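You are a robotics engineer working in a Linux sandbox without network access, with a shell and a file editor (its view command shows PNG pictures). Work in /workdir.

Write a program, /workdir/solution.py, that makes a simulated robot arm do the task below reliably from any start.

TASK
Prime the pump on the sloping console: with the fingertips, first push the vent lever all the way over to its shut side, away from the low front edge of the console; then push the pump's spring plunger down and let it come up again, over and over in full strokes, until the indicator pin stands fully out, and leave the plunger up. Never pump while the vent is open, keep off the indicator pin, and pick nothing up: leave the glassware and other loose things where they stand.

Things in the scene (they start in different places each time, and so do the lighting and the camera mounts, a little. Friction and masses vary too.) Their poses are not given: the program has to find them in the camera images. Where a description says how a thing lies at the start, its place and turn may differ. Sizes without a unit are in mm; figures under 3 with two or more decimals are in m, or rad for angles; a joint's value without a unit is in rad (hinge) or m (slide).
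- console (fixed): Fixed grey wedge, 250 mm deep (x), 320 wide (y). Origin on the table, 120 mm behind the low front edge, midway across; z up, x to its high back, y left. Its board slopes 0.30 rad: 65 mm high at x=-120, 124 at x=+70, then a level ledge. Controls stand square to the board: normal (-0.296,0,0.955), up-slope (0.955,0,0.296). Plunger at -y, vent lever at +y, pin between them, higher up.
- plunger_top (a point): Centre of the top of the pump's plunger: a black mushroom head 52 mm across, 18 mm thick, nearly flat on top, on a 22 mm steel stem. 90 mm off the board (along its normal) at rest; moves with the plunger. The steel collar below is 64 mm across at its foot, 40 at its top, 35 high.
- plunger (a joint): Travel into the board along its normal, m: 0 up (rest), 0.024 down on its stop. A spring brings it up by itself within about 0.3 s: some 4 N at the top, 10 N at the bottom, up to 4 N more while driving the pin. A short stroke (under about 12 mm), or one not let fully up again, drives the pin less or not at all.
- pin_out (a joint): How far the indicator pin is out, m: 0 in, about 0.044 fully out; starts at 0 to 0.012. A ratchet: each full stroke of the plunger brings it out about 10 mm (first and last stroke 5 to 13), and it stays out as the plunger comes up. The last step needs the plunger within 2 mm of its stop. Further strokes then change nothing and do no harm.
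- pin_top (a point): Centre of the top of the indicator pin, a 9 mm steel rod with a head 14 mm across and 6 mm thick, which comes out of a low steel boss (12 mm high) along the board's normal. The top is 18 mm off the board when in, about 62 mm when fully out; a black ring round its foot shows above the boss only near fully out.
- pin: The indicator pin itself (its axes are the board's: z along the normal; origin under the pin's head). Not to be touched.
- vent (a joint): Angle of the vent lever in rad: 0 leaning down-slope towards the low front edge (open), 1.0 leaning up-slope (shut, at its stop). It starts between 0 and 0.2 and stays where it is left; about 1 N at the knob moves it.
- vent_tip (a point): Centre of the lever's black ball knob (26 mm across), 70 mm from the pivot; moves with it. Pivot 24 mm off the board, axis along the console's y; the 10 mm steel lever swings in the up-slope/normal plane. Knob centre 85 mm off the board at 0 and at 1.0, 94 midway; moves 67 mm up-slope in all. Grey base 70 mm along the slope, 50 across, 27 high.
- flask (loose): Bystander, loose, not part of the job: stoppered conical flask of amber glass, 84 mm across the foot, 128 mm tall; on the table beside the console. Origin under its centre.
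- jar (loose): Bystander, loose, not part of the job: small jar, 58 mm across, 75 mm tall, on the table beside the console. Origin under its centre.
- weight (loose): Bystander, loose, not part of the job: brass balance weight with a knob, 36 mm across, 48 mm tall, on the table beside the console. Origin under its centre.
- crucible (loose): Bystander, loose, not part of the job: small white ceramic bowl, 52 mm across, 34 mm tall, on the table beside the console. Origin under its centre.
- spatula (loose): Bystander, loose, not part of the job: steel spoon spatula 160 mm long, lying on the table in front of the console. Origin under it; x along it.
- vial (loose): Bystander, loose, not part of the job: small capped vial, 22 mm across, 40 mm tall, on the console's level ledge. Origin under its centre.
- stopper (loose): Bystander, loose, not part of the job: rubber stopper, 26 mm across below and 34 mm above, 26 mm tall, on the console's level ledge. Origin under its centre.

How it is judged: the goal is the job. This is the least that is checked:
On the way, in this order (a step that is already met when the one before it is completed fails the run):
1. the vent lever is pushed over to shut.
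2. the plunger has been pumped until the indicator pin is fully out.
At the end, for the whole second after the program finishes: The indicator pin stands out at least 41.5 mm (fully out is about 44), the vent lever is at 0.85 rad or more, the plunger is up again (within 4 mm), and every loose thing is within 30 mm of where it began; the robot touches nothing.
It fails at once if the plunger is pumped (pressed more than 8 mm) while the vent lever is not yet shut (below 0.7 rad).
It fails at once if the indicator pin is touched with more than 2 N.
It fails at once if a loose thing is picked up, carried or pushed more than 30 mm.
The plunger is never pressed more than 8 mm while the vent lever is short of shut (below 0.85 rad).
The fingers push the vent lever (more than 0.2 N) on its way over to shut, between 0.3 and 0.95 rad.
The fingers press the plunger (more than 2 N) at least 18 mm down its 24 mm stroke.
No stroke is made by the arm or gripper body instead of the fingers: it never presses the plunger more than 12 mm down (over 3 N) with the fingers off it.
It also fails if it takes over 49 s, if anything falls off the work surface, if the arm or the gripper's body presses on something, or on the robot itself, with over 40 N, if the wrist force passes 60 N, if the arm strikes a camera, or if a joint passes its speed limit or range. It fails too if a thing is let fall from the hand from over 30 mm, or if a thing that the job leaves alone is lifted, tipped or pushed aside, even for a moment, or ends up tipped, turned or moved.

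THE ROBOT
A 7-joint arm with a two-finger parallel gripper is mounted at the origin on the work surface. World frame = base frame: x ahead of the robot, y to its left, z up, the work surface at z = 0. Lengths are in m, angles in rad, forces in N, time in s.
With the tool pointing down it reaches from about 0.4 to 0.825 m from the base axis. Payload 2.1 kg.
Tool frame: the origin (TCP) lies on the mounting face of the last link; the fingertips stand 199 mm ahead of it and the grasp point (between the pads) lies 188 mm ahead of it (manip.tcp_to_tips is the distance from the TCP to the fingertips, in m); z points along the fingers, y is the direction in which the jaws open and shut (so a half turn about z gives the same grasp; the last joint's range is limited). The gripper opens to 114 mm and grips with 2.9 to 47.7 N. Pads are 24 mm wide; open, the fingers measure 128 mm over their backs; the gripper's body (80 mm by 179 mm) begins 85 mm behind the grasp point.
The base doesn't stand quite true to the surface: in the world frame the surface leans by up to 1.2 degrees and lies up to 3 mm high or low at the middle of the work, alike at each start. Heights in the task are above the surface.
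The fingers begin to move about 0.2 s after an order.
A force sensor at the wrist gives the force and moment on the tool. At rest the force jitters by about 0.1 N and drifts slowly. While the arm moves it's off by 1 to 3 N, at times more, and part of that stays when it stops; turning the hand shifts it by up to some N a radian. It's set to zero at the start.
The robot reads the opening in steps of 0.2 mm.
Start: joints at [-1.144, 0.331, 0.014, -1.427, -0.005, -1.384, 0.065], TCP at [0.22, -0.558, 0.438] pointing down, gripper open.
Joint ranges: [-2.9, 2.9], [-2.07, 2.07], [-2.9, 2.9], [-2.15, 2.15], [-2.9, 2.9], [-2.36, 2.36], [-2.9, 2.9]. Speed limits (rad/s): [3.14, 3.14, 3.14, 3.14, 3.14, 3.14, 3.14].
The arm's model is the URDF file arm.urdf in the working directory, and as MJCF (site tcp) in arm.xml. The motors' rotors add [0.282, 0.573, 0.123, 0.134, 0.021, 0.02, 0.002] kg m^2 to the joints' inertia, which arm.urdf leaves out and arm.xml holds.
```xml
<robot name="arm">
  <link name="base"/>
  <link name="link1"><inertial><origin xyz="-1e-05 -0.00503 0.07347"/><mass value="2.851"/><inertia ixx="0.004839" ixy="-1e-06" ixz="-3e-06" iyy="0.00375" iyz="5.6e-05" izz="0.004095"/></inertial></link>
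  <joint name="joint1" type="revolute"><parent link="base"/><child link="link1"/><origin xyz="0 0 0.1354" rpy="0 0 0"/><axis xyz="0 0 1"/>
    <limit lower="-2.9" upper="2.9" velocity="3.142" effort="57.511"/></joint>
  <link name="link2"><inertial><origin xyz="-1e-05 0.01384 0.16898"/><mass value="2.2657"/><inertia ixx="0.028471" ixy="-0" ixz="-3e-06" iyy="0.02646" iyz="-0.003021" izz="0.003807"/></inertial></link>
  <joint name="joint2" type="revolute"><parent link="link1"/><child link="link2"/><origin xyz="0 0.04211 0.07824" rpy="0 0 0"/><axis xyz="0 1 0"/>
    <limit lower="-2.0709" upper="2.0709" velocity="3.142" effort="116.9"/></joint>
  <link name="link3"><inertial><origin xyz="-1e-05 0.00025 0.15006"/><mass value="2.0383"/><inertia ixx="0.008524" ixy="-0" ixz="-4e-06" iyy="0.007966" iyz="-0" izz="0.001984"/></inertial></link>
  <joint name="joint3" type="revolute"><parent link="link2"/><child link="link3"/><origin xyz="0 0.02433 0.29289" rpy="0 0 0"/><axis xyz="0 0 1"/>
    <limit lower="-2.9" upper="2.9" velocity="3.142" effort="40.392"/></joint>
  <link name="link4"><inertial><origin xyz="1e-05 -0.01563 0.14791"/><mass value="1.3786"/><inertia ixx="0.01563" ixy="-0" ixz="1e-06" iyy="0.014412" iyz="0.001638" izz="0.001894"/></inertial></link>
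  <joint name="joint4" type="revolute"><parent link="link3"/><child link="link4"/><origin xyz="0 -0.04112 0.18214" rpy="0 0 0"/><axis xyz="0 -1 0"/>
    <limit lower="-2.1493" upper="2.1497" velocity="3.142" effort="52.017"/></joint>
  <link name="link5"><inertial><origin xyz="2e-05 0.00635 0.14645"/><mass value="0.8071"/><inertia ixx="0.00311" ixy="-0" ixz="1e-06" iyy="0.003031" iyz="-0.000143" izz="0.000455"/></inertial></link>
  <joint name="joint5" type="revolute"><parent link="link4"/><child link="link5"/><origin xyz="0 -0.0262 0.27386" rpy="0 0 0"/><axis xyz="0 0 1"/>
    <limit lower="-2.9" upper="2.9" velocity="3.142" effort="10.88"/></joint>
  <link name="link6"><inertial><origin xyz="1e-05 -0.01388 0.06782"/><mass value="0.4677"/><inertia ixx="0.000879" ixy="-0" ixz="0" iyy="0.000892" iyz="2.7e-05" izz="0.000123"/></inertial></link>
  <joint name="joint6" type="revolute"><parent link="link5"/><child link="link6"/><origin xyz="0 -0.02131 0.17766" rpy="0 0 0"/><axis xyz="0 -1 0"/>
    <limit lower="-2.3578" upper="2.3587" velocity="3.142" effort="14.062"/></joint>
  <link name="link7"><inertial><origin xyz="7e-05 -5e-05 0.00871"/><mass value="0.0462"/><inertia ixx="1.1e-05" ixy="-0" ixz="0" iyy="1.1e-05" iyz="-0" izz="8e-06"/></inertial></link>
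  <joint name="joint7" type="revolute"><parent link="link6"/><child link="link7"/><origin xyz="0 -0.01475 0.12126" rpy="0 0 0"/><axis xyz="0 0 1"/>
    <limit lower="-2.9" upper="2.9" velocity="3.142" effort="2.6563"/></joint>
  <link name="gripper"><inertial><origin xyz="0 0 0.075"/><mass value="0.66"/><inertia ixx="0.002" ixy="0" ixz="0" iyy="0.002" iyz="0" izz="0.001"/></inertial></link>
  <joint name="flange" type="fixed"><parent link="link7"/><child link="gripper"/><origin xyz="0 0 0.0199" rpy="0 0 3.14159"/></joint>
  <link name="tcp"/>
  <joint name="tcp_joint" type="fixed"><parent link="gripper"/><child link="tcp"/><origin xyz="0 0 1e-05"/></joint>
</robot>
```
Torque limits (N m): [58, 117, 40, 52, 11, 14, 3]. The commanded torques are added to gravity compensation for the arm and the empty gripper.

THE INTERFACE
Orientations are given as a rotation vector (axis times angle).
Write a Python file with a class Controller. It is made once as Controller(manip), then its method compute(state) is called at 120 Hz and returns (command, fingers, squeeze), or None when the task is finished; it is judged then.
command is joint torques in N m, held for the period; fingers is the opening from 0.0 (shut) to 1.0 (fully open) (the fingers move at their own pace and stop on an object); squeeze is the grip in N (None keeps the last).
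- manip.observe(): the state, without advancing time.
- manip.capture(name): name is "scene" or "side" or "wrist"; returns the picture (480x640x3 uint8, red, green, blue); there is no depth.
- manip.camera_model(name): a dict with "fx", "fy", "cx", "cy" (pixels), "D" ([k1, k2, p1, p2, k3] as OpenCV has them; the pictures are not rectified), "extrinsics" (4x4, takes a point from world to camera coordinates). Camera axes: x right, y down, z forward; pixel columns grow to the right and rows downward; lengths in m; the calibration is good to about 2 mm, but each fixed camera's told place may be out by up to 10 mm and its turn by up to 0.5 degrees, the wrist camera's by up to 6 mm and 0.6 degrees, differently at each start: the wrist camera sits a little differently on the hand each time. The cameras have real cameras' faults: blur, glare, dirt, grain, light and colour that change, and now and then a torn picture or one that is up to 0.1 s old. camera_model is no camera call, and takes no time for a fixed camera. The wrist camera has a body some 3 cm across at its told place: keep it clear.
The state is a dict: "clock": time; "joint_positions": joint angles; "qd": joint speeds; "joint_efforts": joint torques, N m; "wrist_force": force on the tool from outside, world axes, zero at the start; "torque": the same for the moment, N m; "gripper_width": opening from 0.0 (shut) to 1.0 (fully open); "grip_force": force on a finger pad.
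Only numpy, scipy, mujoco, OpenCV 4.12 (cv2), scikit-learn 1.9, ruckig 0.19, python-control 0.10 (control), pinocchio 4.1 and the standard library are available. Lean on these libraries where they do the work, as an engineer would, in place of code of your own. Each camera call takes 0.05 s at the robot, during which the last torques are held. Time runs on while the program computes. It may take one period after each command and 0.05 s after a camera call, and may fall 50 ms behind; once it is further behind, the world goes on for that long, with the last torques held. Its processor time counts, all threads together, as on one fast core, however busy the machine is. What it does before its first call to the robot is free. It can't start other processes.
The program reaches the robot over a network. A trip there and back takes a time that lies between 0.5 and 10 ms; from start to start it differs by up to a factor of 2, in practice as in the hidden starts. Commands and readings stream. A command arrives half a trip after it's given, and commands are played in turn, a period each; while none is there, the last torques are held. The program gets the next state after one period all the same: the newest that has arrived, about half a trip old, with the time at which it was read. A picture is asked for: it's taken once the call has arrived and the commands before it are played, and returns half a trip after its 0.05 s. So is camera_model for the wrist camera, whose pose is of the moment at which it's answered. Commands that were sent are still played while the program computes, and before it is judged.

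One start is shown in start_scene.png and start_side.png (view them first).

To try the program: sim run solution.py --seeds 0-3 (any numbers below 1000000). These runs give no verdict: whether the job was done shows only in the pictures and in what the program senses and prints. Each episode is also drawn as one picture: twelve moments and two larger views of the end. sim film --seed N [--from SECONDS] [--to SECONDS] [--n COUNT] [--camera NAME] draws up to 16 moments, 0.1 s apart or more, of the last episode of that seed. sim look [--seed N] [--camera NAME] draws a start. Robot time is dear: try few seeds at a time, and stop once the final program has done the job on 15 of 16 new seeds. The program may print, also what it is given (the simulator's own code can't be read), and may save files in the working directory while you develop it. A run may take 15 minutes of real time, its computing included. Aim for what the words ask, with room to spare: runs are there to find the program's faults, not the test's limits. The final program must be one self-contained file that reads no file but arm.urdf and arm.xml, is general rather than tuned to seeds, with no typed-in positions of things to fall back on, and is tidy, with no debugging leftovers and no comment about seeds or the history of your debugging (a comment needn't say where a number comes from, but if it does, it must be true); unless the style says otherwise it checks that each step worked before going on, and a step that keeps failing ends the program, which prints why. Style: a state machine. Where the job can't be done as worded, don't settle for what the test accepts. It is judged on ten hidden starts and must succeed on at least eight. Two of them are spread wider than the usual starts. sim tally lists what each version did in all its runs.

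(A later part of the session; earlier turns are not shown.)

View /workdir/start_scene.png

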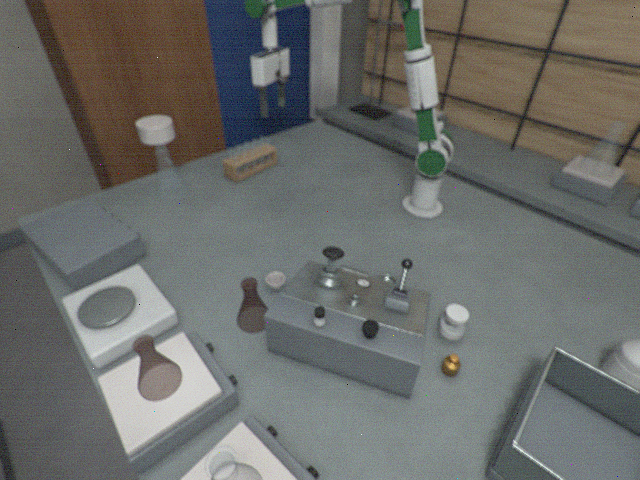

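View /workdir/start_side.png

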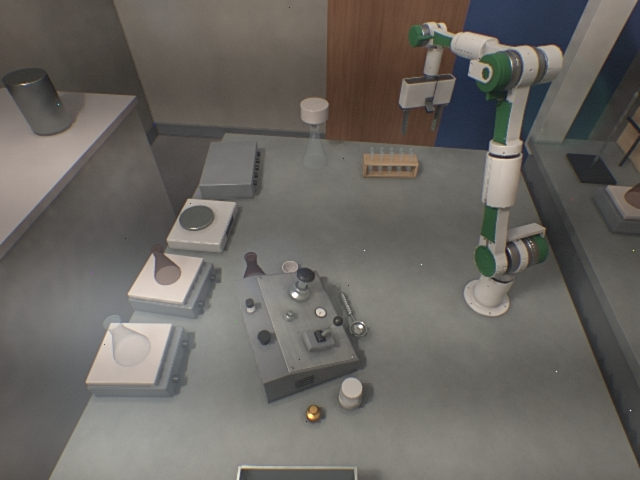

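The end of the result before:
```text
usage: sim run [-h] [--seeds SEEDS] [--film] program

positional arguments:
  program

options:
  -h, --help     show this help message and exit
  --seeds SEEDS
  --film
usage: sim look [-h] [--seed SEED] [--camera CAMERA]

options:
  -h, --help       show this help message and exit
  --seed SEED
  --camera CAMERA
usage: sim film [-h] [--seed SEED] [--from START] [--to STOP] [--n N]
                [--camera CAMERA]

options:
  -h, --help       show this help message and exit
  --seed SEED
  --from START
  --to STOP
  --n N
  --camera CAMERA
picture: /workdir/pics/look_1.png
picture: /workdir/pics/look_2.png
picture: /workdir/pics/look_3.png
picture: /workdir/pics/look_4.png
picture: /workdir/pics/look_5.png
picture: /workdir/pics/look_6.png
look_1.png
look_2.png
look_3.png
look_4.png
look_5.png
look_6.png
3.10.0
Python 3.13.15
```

```bash
cd /workdir; for s in 1 2 3 4 5 6; do cp pics/look_$s.png pics/a_$s.png; sim look --seed $s --camera side; done; ls pics; python -c "
import cv2,numpy as np,glob
for f in sorted(glob.glob('pics/*')): print(f,cv2.imread(f).shape)"
```

View /workdir/pics/a_1.png

```text
picture: /workdir/pics/look_7.png
picture: /workdir/pics/look_8.png
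picture: /workdir/pics/look_9.png
picture: /workdir/pics/look_10.png
picture: /workdir/pics/look_11.png
picture: /workdir/pics/look_12.png
a_1.png
a_2.png
a_3.png
a_4.png
a_5.png
a_6.png
look_1.png
look_10.png
look_11.png
look_12.png
look_2.png
look_3.png
look_4.png
look_5.png
look_6.png
look_7.png
look_8.png
look_9.png
pics/a_1.png (480, 640, 3)
pics/a_2.png (480, 640, 3)
pics/a_3.png (480, 640, 3)
pics/a_4.png (480, 640, 3)
pics/a_5.png (480, 640, 3)
pics/a_6.png (480, 640, 3)
pics/look_1.png (480, 640, 3)
pics/look_10.png (480, 640, 3)
pics/look_11.png (480, 640, 3)
pics/look_12.png (480, 640, 3)
pics/look_2.png (480, 640, 3)
pics/look_3.png (480, 640, 3)
pics/look_4.png (480, 640, 3)
pics/look_5.png (480, 640, 3)
pics/look_6.png (480, 640, 3)
pics/look_7.png (480, 640, 3)
pics/look_8.png (480, 640, 3)
pics/look_9.png (480, 640, 3)
```

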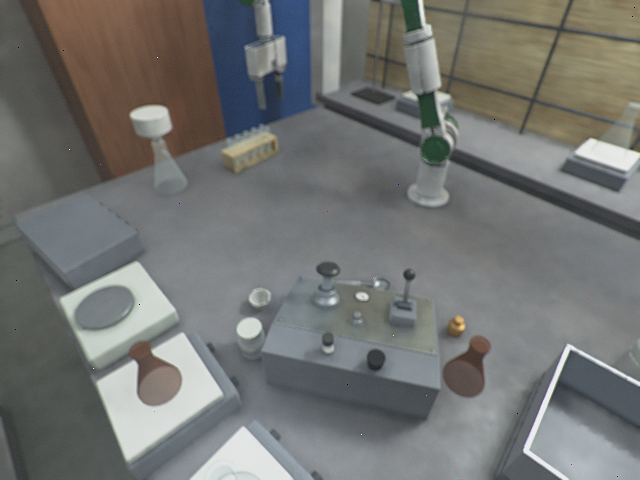

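```bash
cd /workdir; rm pics/a_*; mkdir -p looks; for s in $(seq 0 23); do for c in scene side; do f=$(sim look --seed $s --camera $c | awk '{print $2}'); mv $f looks/${c}_$s.png; done; done; f=$(sim look --seed 0 --camera wrist| awk '{print $2}'); mv $f looks/wrist_0.png; python -c "
import cv2,numpy as np
for c,(x,y) in (('scene',(180,200)),('side',(150,200))):
  ims=[cv2.imread(f'looks/{c}_{s}.png')[y:y+260,x:x+340] for s in range(24)]
  cv2.imwrite(f'm_{c}.png',np.vstack([np.hstack(ims[i*6:i*6+6]) for i in range(4)]))
"
```

View /workdir/m_scene.png

View /workdir/m_side.png

View /workdir/looks/wrist_0.png

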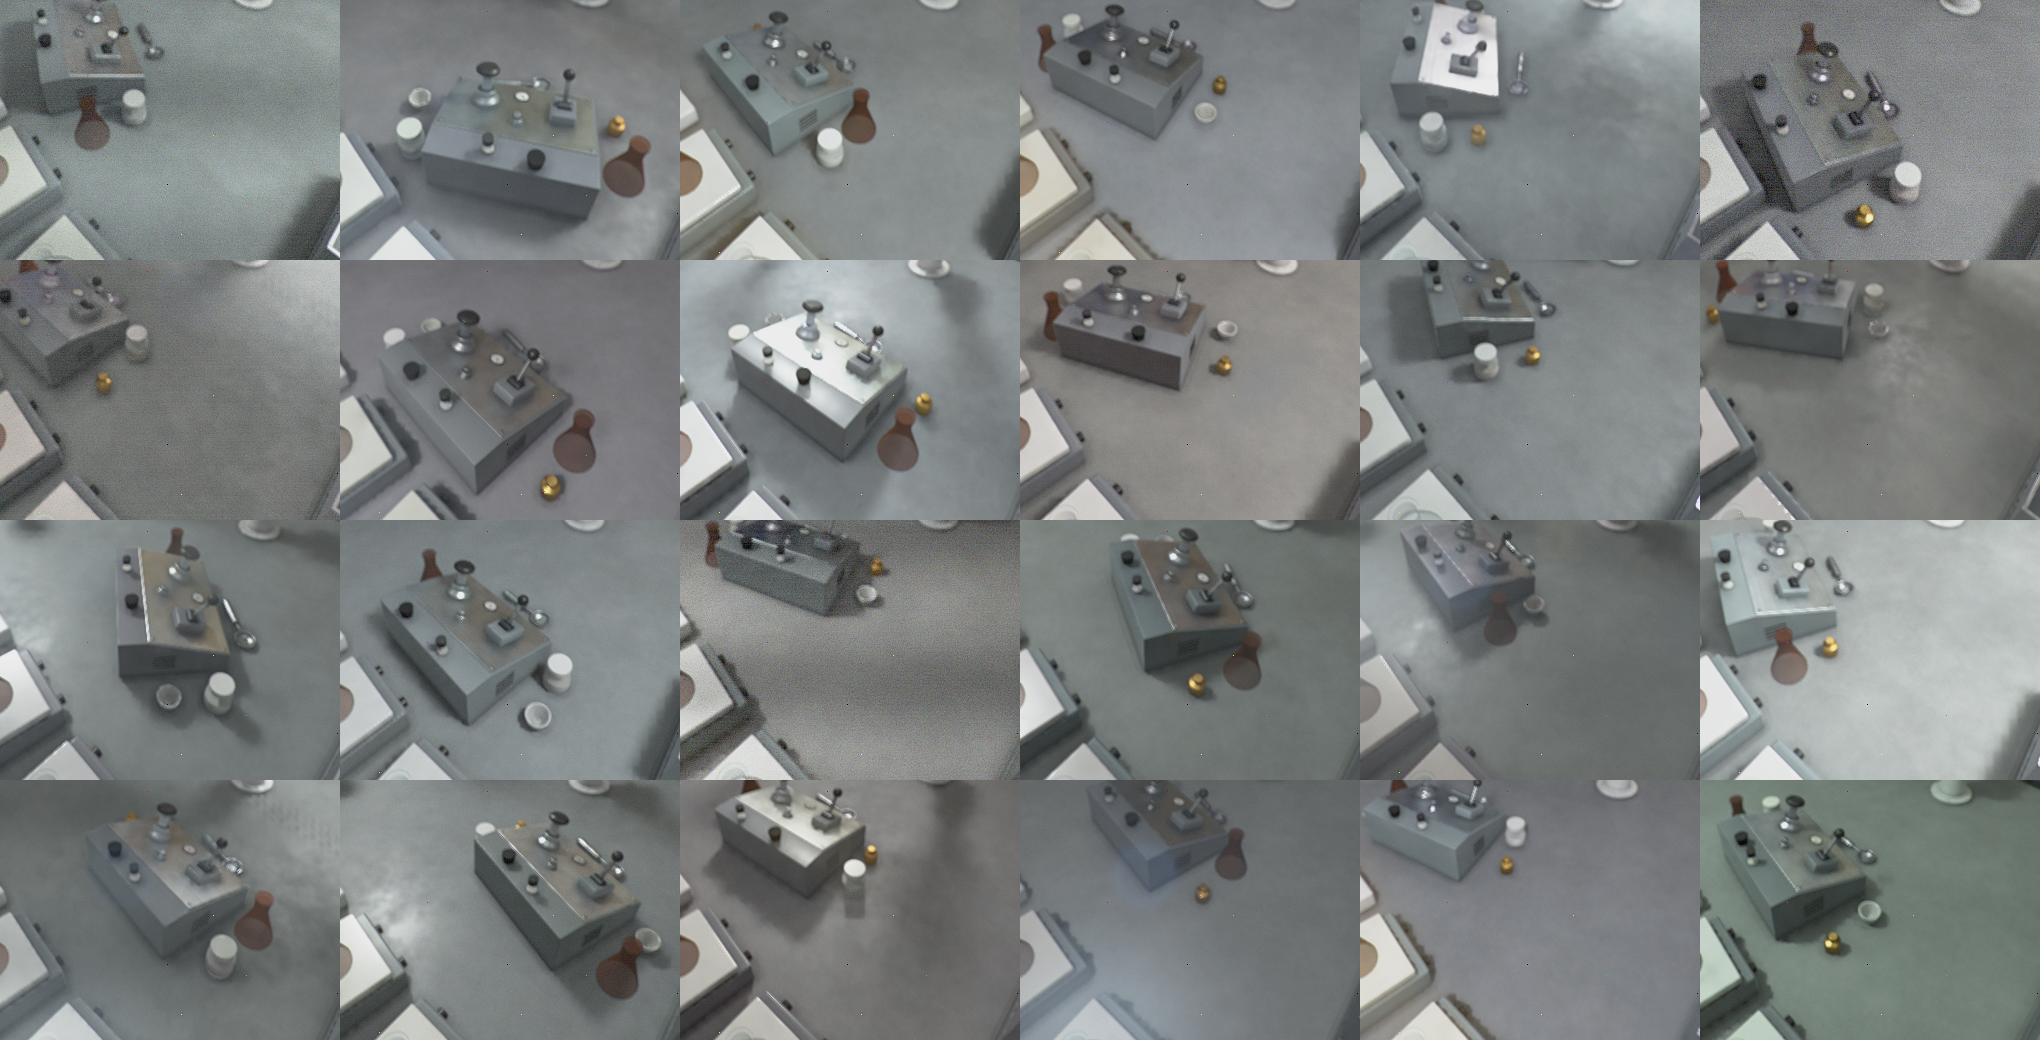

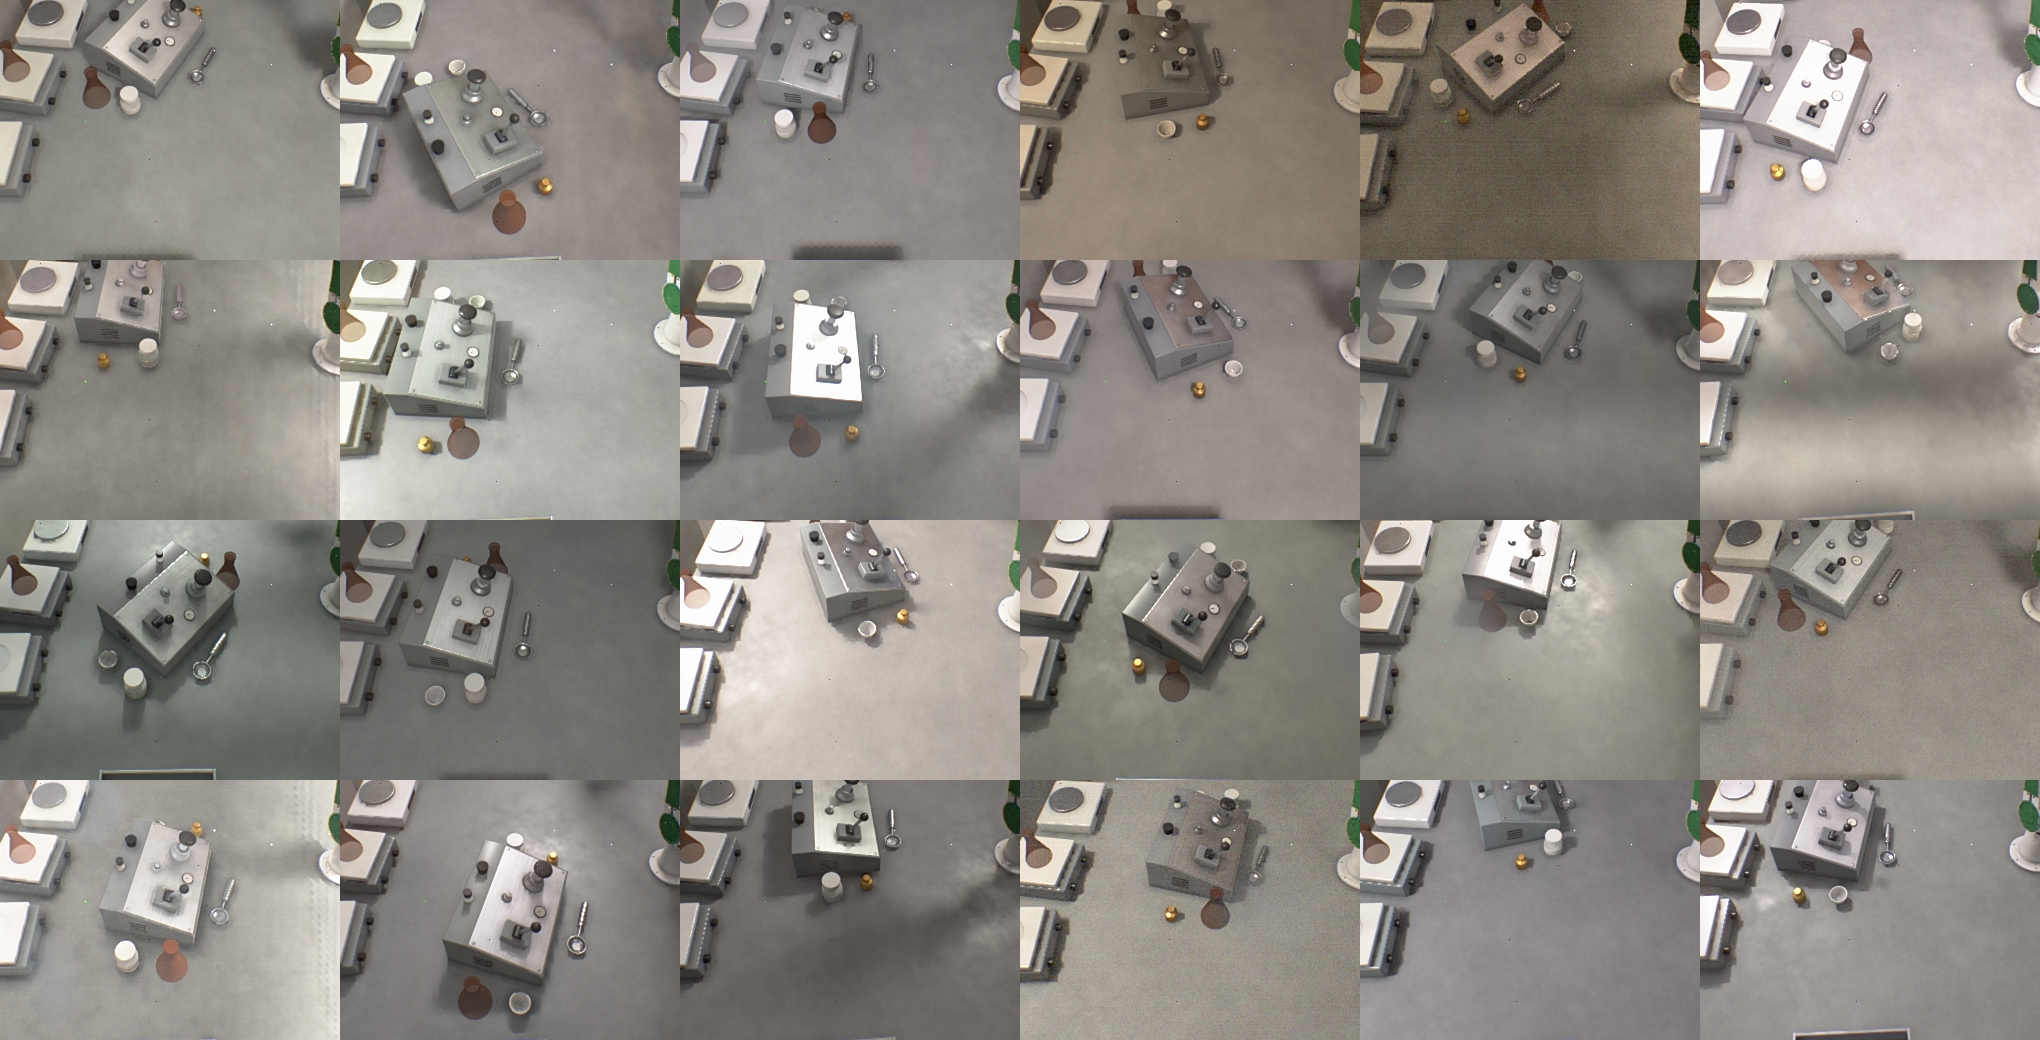

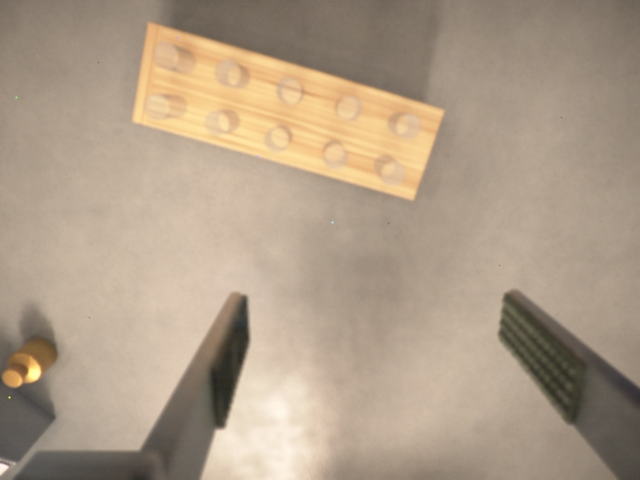

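```bash
cd /workdir; mkdir -p data; cat > probe.py <<'E'
import numpy as np, mujoco, pickle
np.set_printoptions(precision=4,suppress=True)
class Controller:
    def __init__(s,manip):
        s.m=manip
        M=mujoco.MjModel.from_xml_path('arm.xml');d=mujoco.MjData(M)
        st=manip.observe();print(st,[a for a in dir(manip) if a[0]!='_'],manip.tcp_to_tips)
        d.qpos[:]=st['joint_positions'];mujoco.mj_forward(M,d)
        T=np.eye(4);T[:3,:3]=d.site_xmat[0].reshape(3,3);T[:3,3]=d.site_xpos[0];print(T)
        o={}
        for c in ('scene','side','wrist'):
            cm=manip.camera_model(c);o[c]=cm;print(c,{k:v for k,v in cm.items() if k!='extrinsics'});print(np.linalg.inv(cm['extrinsics']))
        print(np.linalg.inv(T)@np.linalg.inv(cm['extrinsics']))
        pickle.dump(o,open('data/cams.pkl','wb'))
    def compute(s,st): return None
E
sim run probe.py --seeds 0
```

```text
seed 0: ran (1.31 s)
  peaks (forces smoothed over 0.04 s; joint_speed as a share of its limit): {'wrist_N': 0.99, 'joint_speed': 0.05}
  printed:
    {'clock': 0.0, 'joint_positions': array([-1.1425,  0.3346,  0.0172, -1.4314, -0.0006, -1.38  ,  0.0654]), 'qd': array([-0.002 , -0.0008, -0.0016, -0.0001,  0.0009,  0.003 ,  0.0003]), 'joint_efforts': array([  0.2903, -19.4973,  -0.8616,  10.0777,  -0.3307,  -0.0505,
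             0.0061]), 'wrist_force': array([0., 0., 0.]), 'torque': array([-0.0033, -0.0022, -0.005 ]), 'grip_force': 0.0, 'gripper_width': 0.9997093535317949} ['IKError', 'camera_model', 'capture', 'observe', 'tcp_to_tips'] 0.199
    [[ 0.3702 -0.929   0.0027  0.2232]
     [-0.9289 -0.3702  0.0061 -0.5576]
     [-0.0046 -0.0048 -1.      0.433 ]
     [ 0.      0.      0.      1.    ]]
    scene {'fx': 366.18, 'fy': 366.23, 'cx': 321.49, 'cy': 235.12, 'D': array([-0.033 ,  0.0374,  0.0003, -0.0001, -0.013 ])}
    [[-0.7511  0.4334 -0.498   0.979 ]
     [ 0.6602  0.4899 -0.5693  0.5436]
     [-0.0028 -0.7564 -0.6541  0.7473]
     [ 0.      0.      0.      1.    ]]
    side {'fx': 392.13, 'fy': 391.63, 'cx': 325.23, 'cy': 247.35, 'D': array([-0.0497,  0.0605,  0.0004,  0.0007, -0.0203])}
    [[-0.9955 -0.0795  0.0518  0.4563]
     [-0.0935  0.7311 -0.6759  0.7576]
     [ 0.0159 -0.6777 -0.7352  0.9622]
     [ 0.      0.      0.      1.    ]]
    wrist {'fx': 436.3733333333333, 'fy': 437.66666666666663, 'cx': 319.5, 'cy': 239.5, 'D': array([-0.0778,  0.055 ,  0.    ,  0.    ,  0.    ])}
    [[-0.9291 -0.3555 -0.102   0.2766]
     [-0.3698  0.8901  0.2664 -0.627 ]
     [-0.0039  0.2852 -0.9585  0.4126]
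     [ 0.      0.      0.      1.    ]]
    [[-0.0004 -0.9598 -0.2808  0.0843]
     [ 1.     -0.0006  0.0008 -0.0238]
     [-0.0009 -0.2808  0.9598  0.0202]
     [ 0.      0.      0.      1.    ]]
1 run
```

```bash
cd /workdir; cat > t.py <<'E'
import pickle,numpy as np
c=pickle.load(open('data/cams.pkl','rb'))['side']
T=np.linalg.inv(c['extrinsics'])
def w(u,v,z):
    d=T[:3,:3]@[(u-c['cx'])/c['fx'],(v-c['cy'])/c['fy'],1];return T[:3,3]+d*(z-T[2,3])/d[2]
for n,P,K in [(0,(177,6),(165,33)),(1,(476,77),(514,118)),(4,(1535,24),(1497,57)),(7,(465,311),(470,366)),(12,(203,577),(166,593)),(19,(543,863),(536,927)),(15,(1221,570),(1194,609)),(9,(1184,271),(1216,305)),(18,(187,835),(178,885))]:
    f=lambda p,z:w(p[0]%340+150,p[1]%260+200,z)
    p,k=f(P,.17),f(K,.16);d=k-p
    print(n,p.round(3),k.round(3),np.linalg.norm(d).round(3),np.arctan2(-d[0],d[1]).round(2))
E
python t.py
```

```text
0 [ 0.523 -0.142  0.17 ] [ 0.547 -0.033  0.16 ] 0.112 -0.22
1 [0.602 0.143 0.17 ] [0.494 0.249 0.16 ] 0.152 0.8
4 [ 0.521 -0.063  0.17 ] [0.613 0.067 0.16 ] 0.159 -0.61
7 [0.646 0.057 0.17 ] [0.604 0.226 0.16 ] 0.174 0.25
12 [0.434 0.056 0.17 ] [0.528 0.114 0.16 ] 0.111 -1.02
19 [0.43  0.144 0.17 ] [0.438 0.32  0.16 ] 0.176 -0.04
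15 [0.441 0.032 0.17 ] [0.502 0.164 0.16 ] 0.146 -0.44
9 [ 0.559 -0.115  0.17 ] [0.456 0.005 0.16 ] 0.159 0.71
18 [0.478 0.054 0.17 ] [0.488 0.211 0.16 ] 0.158 -0.06
```

```bash
cd /workdir; cat > explore.py <<'E'
import numpy as np, mujoco, pickle, time, os
from scipy.spatial.transform import Rotation as Rot
np.set_printoptions(precision=4,suppress=True,linewidth=150)
DT=1/120
class Controller:
    def __init__(s,manip):
        s.m=manip
        s.M=mujoco.MjModel.from_xml_path('arm.xml');s.M.opt.gravity[:]=0;s.d=mujoco.MjData(s.M)
        s.g=s.run();s.I=np.zeros(7);s.log=[];s.pics=[]
    def fk(s,q):
        s.d.qpos[:]=q;mujoco.mj_kinematics(s.M,s.d);mujoco.mj_comPos(s.M,s.d)
        J=np.zeros((6,7));mujoco.mj_jacSite(s.M,s.d,J[:3],J[3:],0)
        return s.d.site_xpos[0].copy(),s.d.site_xmat[0].reshape(3,3).copy(),J
    def ik(s,p,R,q):
        q=q.copy()
        for i in range(100):
            a,B,J=s.fk(q);e=np.r_[p-a,Rot.from_matrix(R@B.T).as_rotvec()]
            J[:,2]=0
            q+=np.clip(J.T@np.linalg.solve(J@J.T+1e-5*np.eye(6),e),-.2,.2)
        return q
    def move(s,q1,T):
        q0=s.qr.copy();n=int(T/DT)
        for i in range(1,n+1):
            u=i/n;D=q1-q0
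            s.qr=q0+D*(10*u**3-15*u**4+6*u**5);s.v=D*(30*u*u-60*u**3+30*u**4)/T;s.a=D*(60*u-180*u*u+120*u**3)/T/T
            yield
    def snap(s,c):
        im=s.m.capture(c);cm=s.m.camera_model(c);s.pics.append((c,im,cm,s.m.observe()))
    def run(s):
        s.qr=s.st['joint_positions'].copy();s.v=s.a=np.zeros(7)
        yield
        for c in('scene','side'):
            s.snap(c)
            yield from s.move(s.qr,.1)
        for k,(x,y,z,yaw) in enumerate([(.47,-.1,.62,0),(.47,.15,.62,0),(.47,0.03,.5,0)]):
            R=Rot.from_euler('ZY',[yaw,-.25]).as_matrix()@np.diag([1,-1,-1.])
            q=s.ik(np.array([x,y,z]),R,s.qr);print(q)
            yield from s.move(q,1.6 if k==0 else 1.0)
            yield from s.move(q,.4)
            s.snap('wrist')
            yield from s.move(q,.2)
        pickle.dump((s.pics,s.log),open('data/ex_%d.pkl'%time.time_ns(),'wb'))
    def compute(s,st):
        s.st=st
        try: next(s.g)
        except StopIteration: return None
        q,qd=st['joint_positions'],st['qd']
        s.d.qpos[:]=q;s.d.qvel[:]=s.v;mujoco.mj_forward(s.M,s.d)
        M=np.zeros((7,7))
        for i in range(7): mujoco.mj_mulM(s.M,s.d,M[i],np.eye(7)[i])
        e=s.qr-q;w=15.
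        Mg=M+np.diag([0,0,0,0,.01,.01,.001])
        s.I+=Mg@e*w*w*4*DT
        tau=M@s.a+s.d.qfrc_bias+Mg@(w*w*e+1.6*w*(s.v-qd))+s.I
        s.log.append(np.r_[st['clock'],s.qr,s.v,q,qd,tau,s.I,st['wrist_force']])
        return tau,0.,20.
E
sim run explore.py --seeds 0-1; ls data pics
```

```text
seed 0: ran (7.24 s)
  peaks (forces smoothed over 0.04 s; joint_speed as a share of its limit): {'wrist_N': 2.26, 'joint_speed': 0.38}
  printed:
    [-0.1604 -0.0055  0.0172 -1.422   0.0356 -1.4776 -0.1421]
    [ 0.3953  0.0237  0.0172 -1.4033 -0.1001 -1.4853  0.4095]
    [ 0.1359 -0.0319  0.0172 -1.7206 -0.0398 -1.2059  0.1627]
seed 1: ran (7.18 s)
  peaks (forces smoothed over 0.04 s; joint_speed as a share of its limit): {'wrist_N': 2.26, 'joint_speed': 0.38}
  printed:
    [-0.1604 -0.0055  0.0172 -1.422   0.0356 -1.4776 -0.1421]
    [ 0.3953  0.0237  0.0172 -1.4033 -0.1001 -1.4853  0.4095]
    [ 0.1359 -0.0319  0.0172 -1.7206 -0.0398 -1.2059  0.1627]
seed 0 drawn, picture: /workdir/pics/film_3_0.png
seed 1 drawn, picture: /workdir/pics/film_3_1.png
2 run
data:
cams.pkl
ex_1799223749061216382.pkl
ex_1799223749318239022.pkl

pics:
film_3_0.png
film_3_1.png
look_1.png
look_10.png
look_11.png
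look_12.png
look_2.png
look_3.png
look_4.png
look_5.png
look_6.png
look_7.png
look_8.png
look_9.png
```

```bash
cd /workdir; cat > t.py <<'E'
import pickle,numpy as np,glob,cv2
np.set_printoptions(precision=4,suppress=True,linewidth=170)
rows=[]
for f in sorted(glob.glob('data/ex_*')):
    p,l=pickle.load(open(f,'rb'));l=np.array(l)
    rows.append(np.hstack([x[1][...,::-1] for x in p[2:]]))
cv2.imwrite('m.png',np.vstack(rows))
for r in l[::15]: print('%.2f'%r[0],(r[1:8]-r[15:22])*1000//.1/10,r[36:43].round(2),r[43:].round(1))
try: import matplotlib;print('mpl')
except Exception as e: print(e)
E
python t.py
```

View /workdir/m.png

```text
0.00 [0. 0. 0. 0. 0. 0. 0.] [0. 0. 0. 0. 0. 0. 0.] [0. 0. 0.]
0.25 [ 2.4 -0.3 -0.1  0.2 -0.5  0.3  0.2] [ 0.1  -0.06  0.05  0.02  0.01  0.    0.  ] [ 0.1  0.6 -0.9]
0.38 [ 2.5 -0.3  0.   0.1 -0.2  0.1  0.2] [ 0.5  -0.14  0.26  0.05  0.04  0.01 -0.  ] [-0.4  0.5 -0. ]
0.50 [ 2.9 -3.8  2.8  0.3  0.5 -1.  -2.2] [ 0.98 -0.59  0.51  0.16  0.08  0.01 -0.  ] [-0.7  0.1 -0.6]
0.62 [  3.8  -6.8   2.    0.8   1.8  -4.5 -10.9] [ 1.79 -2.17  0.97  0.52  0.16 -0.02 -0.  ] [-2.4  0.8 -2.1]
0.75 [  3.4  -4.2  -4.4   1.3   2.5 -10.8 -25.7] [ 2.22 -3.76  1.05  0.85  0.19 -0.09 -0.01] [-4.  -2.   0.3]
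0.88 [  4.1  -0.8  -7.4   2.3   3.1 -12.4 -42. ] [ 2.32 -4.59  0.86  1.03  0.19 -0.19 -0.03] [-0.9 -0.8 -2.3]
1.00 [  5.7   1.3 -11.5   3.5   5.1  -9.7 -49.4] [ 2.35 -4.82  0.58  1.15  0.18 -0.27 -0.05] [-0.4  0.1 -2.3]
1.12 [  4.3   2.3 -13.8   4.9   6.2  -6.7 -48.9] [ 2.11 -4.78  0.04  1.28  0.14 -0.32 -0.07] [-0.8  1.7 -1.2]
1.25 [  8.6   3.2 -13.7   6.1   9.9   1.6 -41.6] [ 2.06 -4.55 -0.36  1.5   0.13 -0.31 -0.09] [-2.1  0.6 -0.6]
1.38 [  9.    3.4 -13.7   7.3  11.5  -2.5 -27.3] [ 2.26 -4.27 -0.62  1.76  0.17 -0.29 -0.11] [-1.8  2.9 -2.6]
1.50 [  5.1   2.7  -9.5   5.7  10.8  -3.8 -10.5] [ 2.36 -4.01 -0.88  2.03  0.21 -0.29 -0.12] [-1.4  1.9 -0.9]
1.62 [-1.5  1.4 -1.3  2.8  8.  -3.2  5.8] [ 2.31 -3.76 -1.03  2.17  0.24 -0.29 -0.12] [-2.2  1.3  0.6]
1.75 [-6.5  0.3  4.9  0.9  4.7 -1.9 20.5] [ 2.1  -3.57 -1.03  2.22  0.27 -0.3  -0.11] [-2.4  0.6 -1.4]
1.88 [-8.  -0.5  7.3 -0.1  1.8 -0.7 30.9] [ 1.82 -3.45 -0.95  2.24  0.29 -0.3  -0.1 ] [-2.6 -0.5 -1.1]
2.00 [-6.8 -0.6  8.7 -0.2 -2.  -0.4 34.9] [ 1.59 -3.43 -0.82  2.25  0.29 -0.29 -0.08] [-2.5 -0.8 -1.1]
2.12 [-5.  -0.6 13.5 -0.3 -6.2 -0.2 34.5] [ 1.63 -3.37 -0.41  2.28  0.31 -0.28 -0.07] [-3.3 -1.4 -1.3]
2.25 [ -8.1  -0.6  13.   -0.7 -10.6  -0.2  34.1] [ 1.68 -3.28  0.05  2.29  0.31 -0.26 -0.05] [-2.6 -0.4 -1. ]
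2.44 [ -8.9  -0.6  13.1  -1.  -10.6  -0.2  34.1] [ 1.51 -3.15  0.38  2.28  0.28 -0.25 -0.04] [-2.8 -0.5 -1.3]
2.57 [ -8.9  -0.6  12.2  -1.  -10.5  -0.2  34.1] [ 1.31 -3.01  0.68  2.26  0.24 -0.24 -0.02] [-2.7 -1.  -1.1]
2.69 [ -4.4  -0.3   7.5  -0.9 -11.1  -0.2  38.8] [ 1.09 -2.9   0.87  2.23  0.18 -0.23 -0.  ] [-3.1 -1.5 -1.4]
2.82 [  9.1   1.7  -3.    0.5 -19.7  -0.8  68. ] [ 1.29 -2.77  1.01  2.21  0.12 -0.23  0.02] [-2.4 -1.6 -1.4]
2.94 [ 17.1   6.2 -10.3   3.4 -33.9  -2.1 106.6] [ 1.8  -2.12  1.01  2.17 -0.02 -0.22  0.06] [-1.2 -0.4 -1.6]
3.07 [ 17.3  11.5 -12.6   7.4 -32.4  -3.6 137.5] [ 2.27 -0.38  0.87  2.09 -0.22 -0.18  0.12] [-3.1 -0.  -0.4]
3.19 [ 13.2  10.  -14.1   8.7 -18.5  -5.5 141.3] [ 2.52  1.69  0.63  2.12 -0.39 -0.14  0.18] [-2.8 -2.  -0.4]
3.32 [  5.9   5.6 -18.2   6.   -2.3  -6.9 104. ] [ 2.25  2.94 -0.09  2.2  -0.53 -0.14  0.24] [-1.8 -1.6 -1.8]
3.44 [  3.1   2.4 -10.7   3.6  14.4  -7.6  31.1] [ 1.91  3.47 -0.74  2.25 -0.57 -0.19  0.27] [-2.8 -0.4 -0.3]
3.57 [ -2.9   0.2  -1.3   1.6  21.1  -5.7 -47.5] [ 1.77  3.61 -0.94  2.27 -0.48 -0.24  0.27] [-2.6 -0.9 -1.5]
3.69 [  -4.4   -0.8    5.1    0.5   22.    -2.9 -104.4] [ 1.77  3.58 -0.8   2.27 -0.33 -0.27  0.23] [-2.4 -0.6 -1.1]
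3.82 [  -7.4   -1.     7.2    0.2   22.3   -1.1 -127.3] [ 1.89  3.56 -0.4   2.26 -0.15 -0.27  0.18] [-1.9 -0.5 -1.1]
3.94 [  -9.9   -1.     7.1    0.2   22.1   -1.1 -128.5] [ 1.71  3.56 -0.18  2.24 -0.   -0.28  0.12] [-2.6 -0.2 -1.5]
4.13 [  -9.9   -1.     7.2    0.2   17.6   -1.2 -128.5] [ 1.44  3.56 -0.02  2.23  0.12 -0.29  0.06] [-2.2 -1.2 -1.1]
4.26 [  -9.9   -0.9    7.2    0.2   12.9   -1.1 -118.3] [ 1.12  3.54  0.09  2.24  0.21 -0.29  0.  ] [-2.  -0.9 -0.8]
4.38 [-13.5  -1.8   6.7  -4.9  10.9   3.4 -94.8] [ 0.65  3.53  0.09  2.18  0.26 -0.3  -0.05] [-3.  -0.1 -1.4]
4.51 [-21.4  -7.7   4.8 -29.4   7.3  28.2 -73.8] [-0.55  3.59 -0.47  1.29  0.24 -0.3  -0.09] [-2.2  1.2 -0.7]
4.63 [-17.2 -17.3  10.9 -41.9   6.7  67.5 -61.6] [-1.66  2.91 -0.97 -0.44  0.24 -0.16 -0.12] [-1.3  0.  -0.9]
4.76 [-10.8 -21.8  13.8 -36.5   2.6  75.3 -50.4] [-1.92  0.25 -0.94 -1.81  0.31  0.12 -0.14] [-3.  -1.5 -0.3]
4.88 [ -9.8 -14.   18.  -21.3  -3.2  55.  -32.4] [-1.68 -2.3  -0.39 -2.58  0.39  0.42 -0.16] [-1.9 -2.1 -0.4]
5.01 [-10.5  -5.7  17.9  -7.9 -11.7  23.1  -4.4] [-1.6  -3.53  0.17 -2.85  0.41  0.62 -0.17] [-1.7 -1.8 -1.5]
5.13 [ -5.8  -0.5  11.8   0.7 -14.9  -5.7  26.2] [-1.62 -3.8   0.64 -2.82  0.37  0.68 -0.17] [-3.9 -1.3 -2.6]
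5.26 [  0.4   1.9   3.5   4.8 -14.8 -22.9  54.3] [-1.6  -3.67  0.86 -2.68  0.31  0.6  -0.15] [-2.4 -1.2 -1. ]
5.38 [  3.5   2.2  -0.4   5.6 -14.8 -25.7  67.8] [-1.52 -3.48  0.9  -2.51  0.23  0.47 -0.12] [-2.5 -0.5 -1.2]
5.51 [  3.8   2.2  -0.7   5.6 -14.8 -25.7  68.8] [-1.41 -3.32  0.9  -2.34  0.16  0.33 -0.09] [-2.7 -0.8 -1.1]
5.63 [  3.8   2.2  -0.7   5.6 -14.8 -25.6  68.8] [-1.3  -3.16  0.89 -2.16  0.08  0.19 -0.06] [-2.8 -0.7 -1.2]
5.83 [  3.8   2.2  -0.7   5.6 -14.8 -25.6  68.8] [-1.19 -2.99  0.88 -1.99  0.    0.05 -0.03] [-2.7 -0.8 -1.3]
mpl
```

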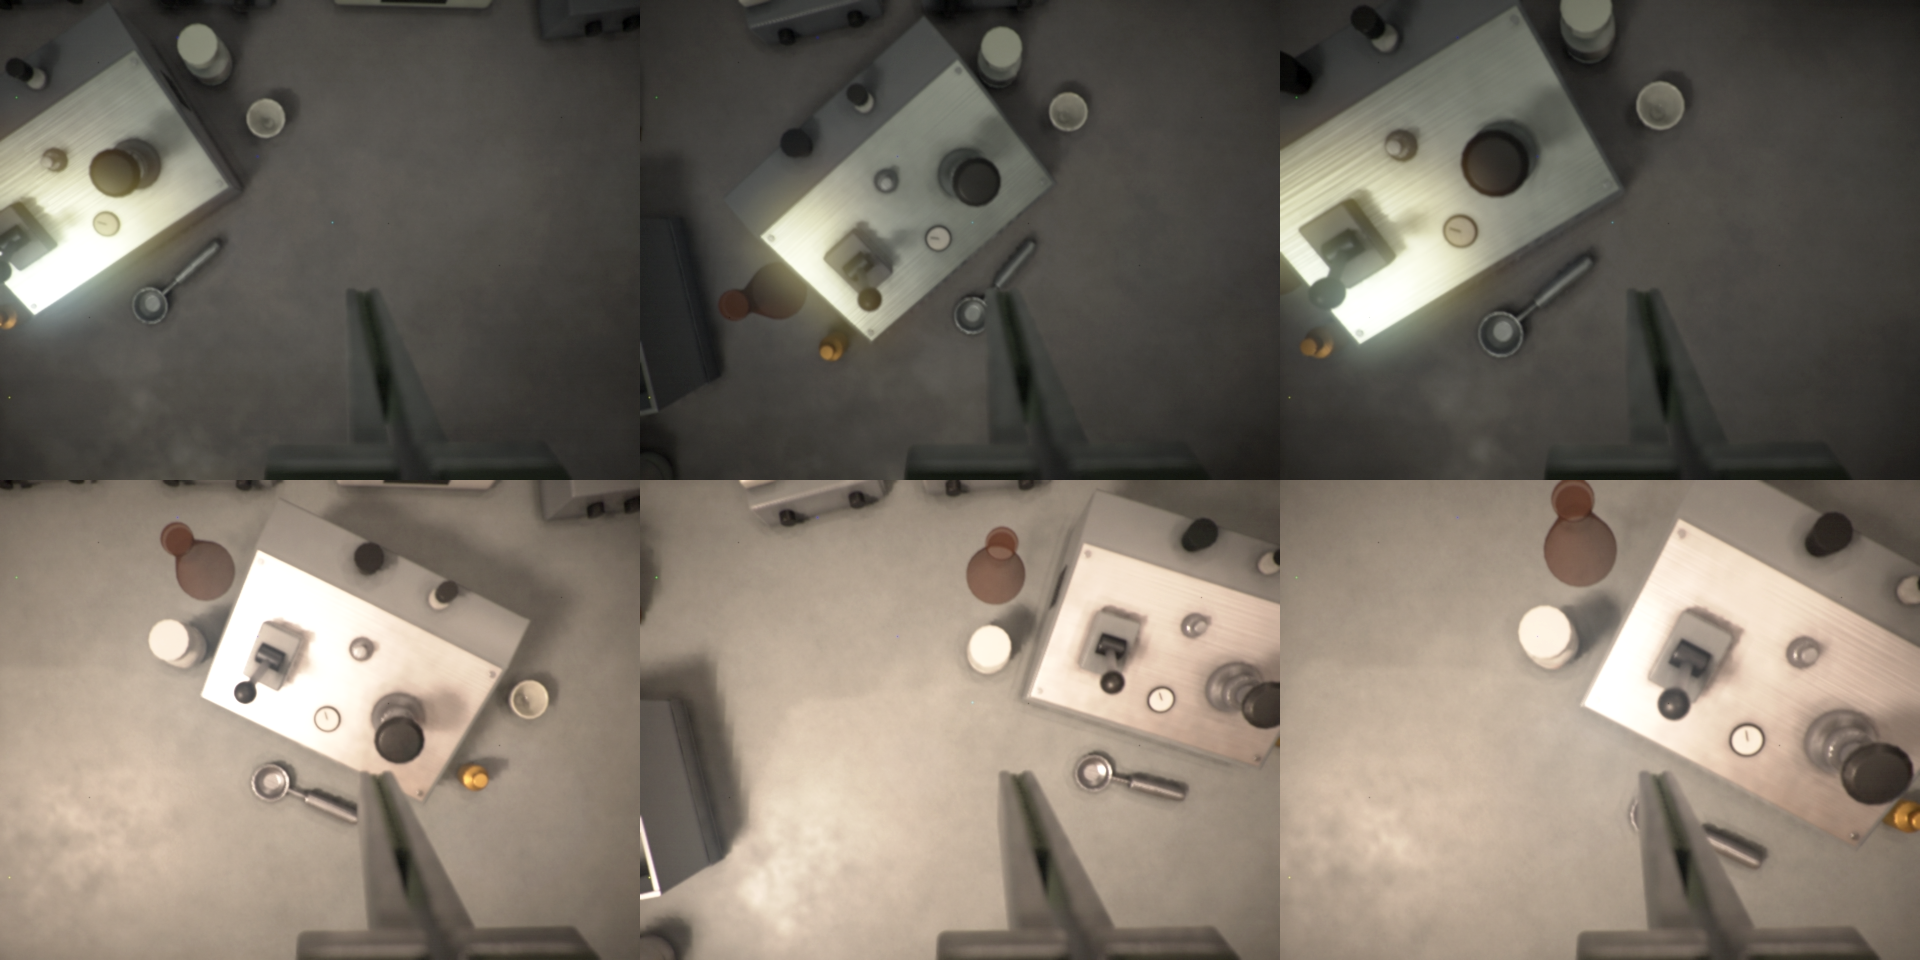

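```bash
cd /workdir; cat > t.py <<'E'
import pickle,numpy as np,glob,cv2,mujoco
import matplotlib;matplotlib.use('Agg');import matplotlib.pyplot as plt
np.set_printoptions(precision=4,suppress=True,linewidth=170)
M=mujoco.MjModel.from_xml_path('arm.xml');M.opt.gravity[:]=0;d=mujoco.MjData(M)
fig,ax=plt.subplots(2,7,figsize=(21,8))
def ray(cm,u,v):
    K=np.array([[cm['fx'],0,cm['cx']],[0,cm['fy'],cm['cy']],[0,0,1]])
    x=cv2.undistortPoints(np.array([[[u,v]]],float),K,np.array(cm['D']))[0,0]
    T=np.linalg.inv(cm['extrinsics']);r=T[:3,:3]@[*x,1];return T[:3,3],r/np.linalg.norm(r)
def tri(cms,px):
    A=0;b=0
    for cm,p in zip(cms,px):
        if p is None: continue
        o,r=ray(cm,p[0]%640,p[1]%480);P=np.eye(3)-np.outer(r,r);A=A+P;b=b+P@o
    return np.linalg.solve(A,b)
pts=[dict(pl=[(114,172),(976,181),(1494,162)],kn=[None,(869,299),(1327,293)],pin=[(52,160),(886,181),(1399,145)],g=[(106,224),(938,238),(1460,231)],FL=[(34,315),(872,340),(1360,343)],FR=[(229,187),(1051,183),(1619,187)],BR=[(135,51),(958,60),(1517,5)]),
dict(pl=[(399,739),(1266,704),(1877,773)],kn=[(245,692),(1112,682),(1673,704)],pin=[(360,648),(1197,624),(1807,652)],g=[(327,718),(1161,699),(1747,740)],FL=[(202,695),(1029,696),(1582,705)],FR=[(423,801),(1260,766),(1860,845)],BL=[(258,550),(1085,543),(1679,519)])]
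for k,f in enumerate(sorted(glob.glob('data/ex_*'))):
    p,l=pickle.load(open(f,'rb'));l=np.array(l)
    for c,im,cm,st in p[2:]:
        d.qpos[:]=st['joint_positions'];mujoco.mj_forward(M,d)
        T=np.eye(4);T[:3,:3]=d.site_xmat[0].reshape(3,3);T[:3,3]=d.site_xpos[0]
        print((np.linalg.inv(T)@np.linalg.inv(cm['extrinsics']))[:3].ravel(),cm['fx'])
    P={n:tri([x[2] for x in p[2:]],v) for n,v in pts[k].items()}
    y=P['FL']-P['FR'];print(np.linalg.norm(y));y[2]=0;y/=np.linalg.norm(y);R=np.array([[y[1],-y[0],0],y,[0,0,1]]);o=(P['FL']+P['FR'])/2;o[2]=0;o+=R[0]*.12
    print(o,np.arctan2(R[0,1],R[0,0]))
    for n in P:print(n,P[n],R@(P[n]-o))
    t=l[:,0];q=l[:,15:22];qd=l[:,22:29];tau=l[:,29:36]
    from scipy.ndimage import gaussian_filter1d as G
    a=np.gradient(G(qd,3,axis=0),t,axis=0);r=[]
    for i in range(len(t)):
        d.qpos[:]=q[i];d.qvel[:]=qd[i];d.qacc[:]=a[i];mujoco.mj_inverse(M,d);r.append(d.qfrc_inverse.copy())
    r=G(np.roll(tau,1,0),3,axis=0)-r
    for j in range(7): ax[k,j].plot(qd[:,j],r[:,j],'.',ms=2);ax[k,j].grid()
plt.tight_layout();plt.savefig('m.png',dpi=90)
E
python t.py
```

View /workdir/m.png

```text
[-0.0004 -0.9598 -0.2808  0.0843  1.     -0.0006  0.0008 -0.0238 -0.0009 -0.2808  0.9598  0.0202] 436.3733333333333
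[-0.0004 -0.9598 -0.2807  0.0844  1.     -0.0007  0.0008 -0.0237 -0.001  -0.2807  0.9598  0.0201] 436.3733333333333
[-0.0004 -0.9598 -0.2808  0.0843  1.     -0.0006  0.0008 -0.0238 -0.0009 -0.2808  0.9598  0.0202] 436.3733333333333
0.3089456188818778
[0.6147 0.2387 0.    ] 0.5982565471258068
pl [0.6057 0.1437 0.1679] [-0.061  -0.0734  0.1679]
kn [0.4969 0.2709 0.1662] [-0.0792  0.0929  0.1662]
pin [0.6246 0.2462 0.1116] [0.0123 0.0006 0.1116]
g [0.5501 0.1959 0.0782] [-0.0775  0.001   0.0782]
FL [0.4285 0.2988 0.0637] [-0.12    0.1545  0.0637]
FR [0.6025 0.0435 0.0612] [-0.12   -0.1545  0.0612]
BR [0.7513 0.1449 0.1213] [ 0.06   -0.1544  0.1213]
[-0.0004 -0.9598 -0.2808  0.0843  1.     -0.0006  0.0008 -0.0238 -0.0009 -0.2808  0.9598  0.0202] 436.3733333333333
[-0.0004 -0.9598 -0.2808  0.0843  1.     -0.0006  0.0008 -0.0238 -0.0009 -0.2808  0.9598  0.0202] 436.3733333333333
[-0.0004 -0.9598 -0.2808  0.0843  1.     -0.0006  0.0008 -0.0238 -0.0009 -0.2808  0.9598  0.0202] 436.3733333333333
0.31450772596744786
[ 0.6113 -0.1139  0.    ] -0.4112931704785545
pl [ 0.5235 -0.1578  0.1681] [-0.0629 -0.0754  0.1681]
kn [0.5671 0.0043 0.165 ] [-0.0877  0.0907  0.165 ]
pin [ 0.6221 -0.1183  0.1218] [0.0116 0.0003 0.1218]
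g [ 0.5399 -0.0837  0.0816] [-0.0775 -0.0009  0.0816]
FL [0.5641 0.0782 0.0605] [-0.12    0.1572  0.0605]
FR [ 0.4385 -0.21    0.0704] [-0.12   -0.1572  0.0704]
BL [0.7298 0.0014 0.1238] [0.0625 0.1531 0.1238]
```

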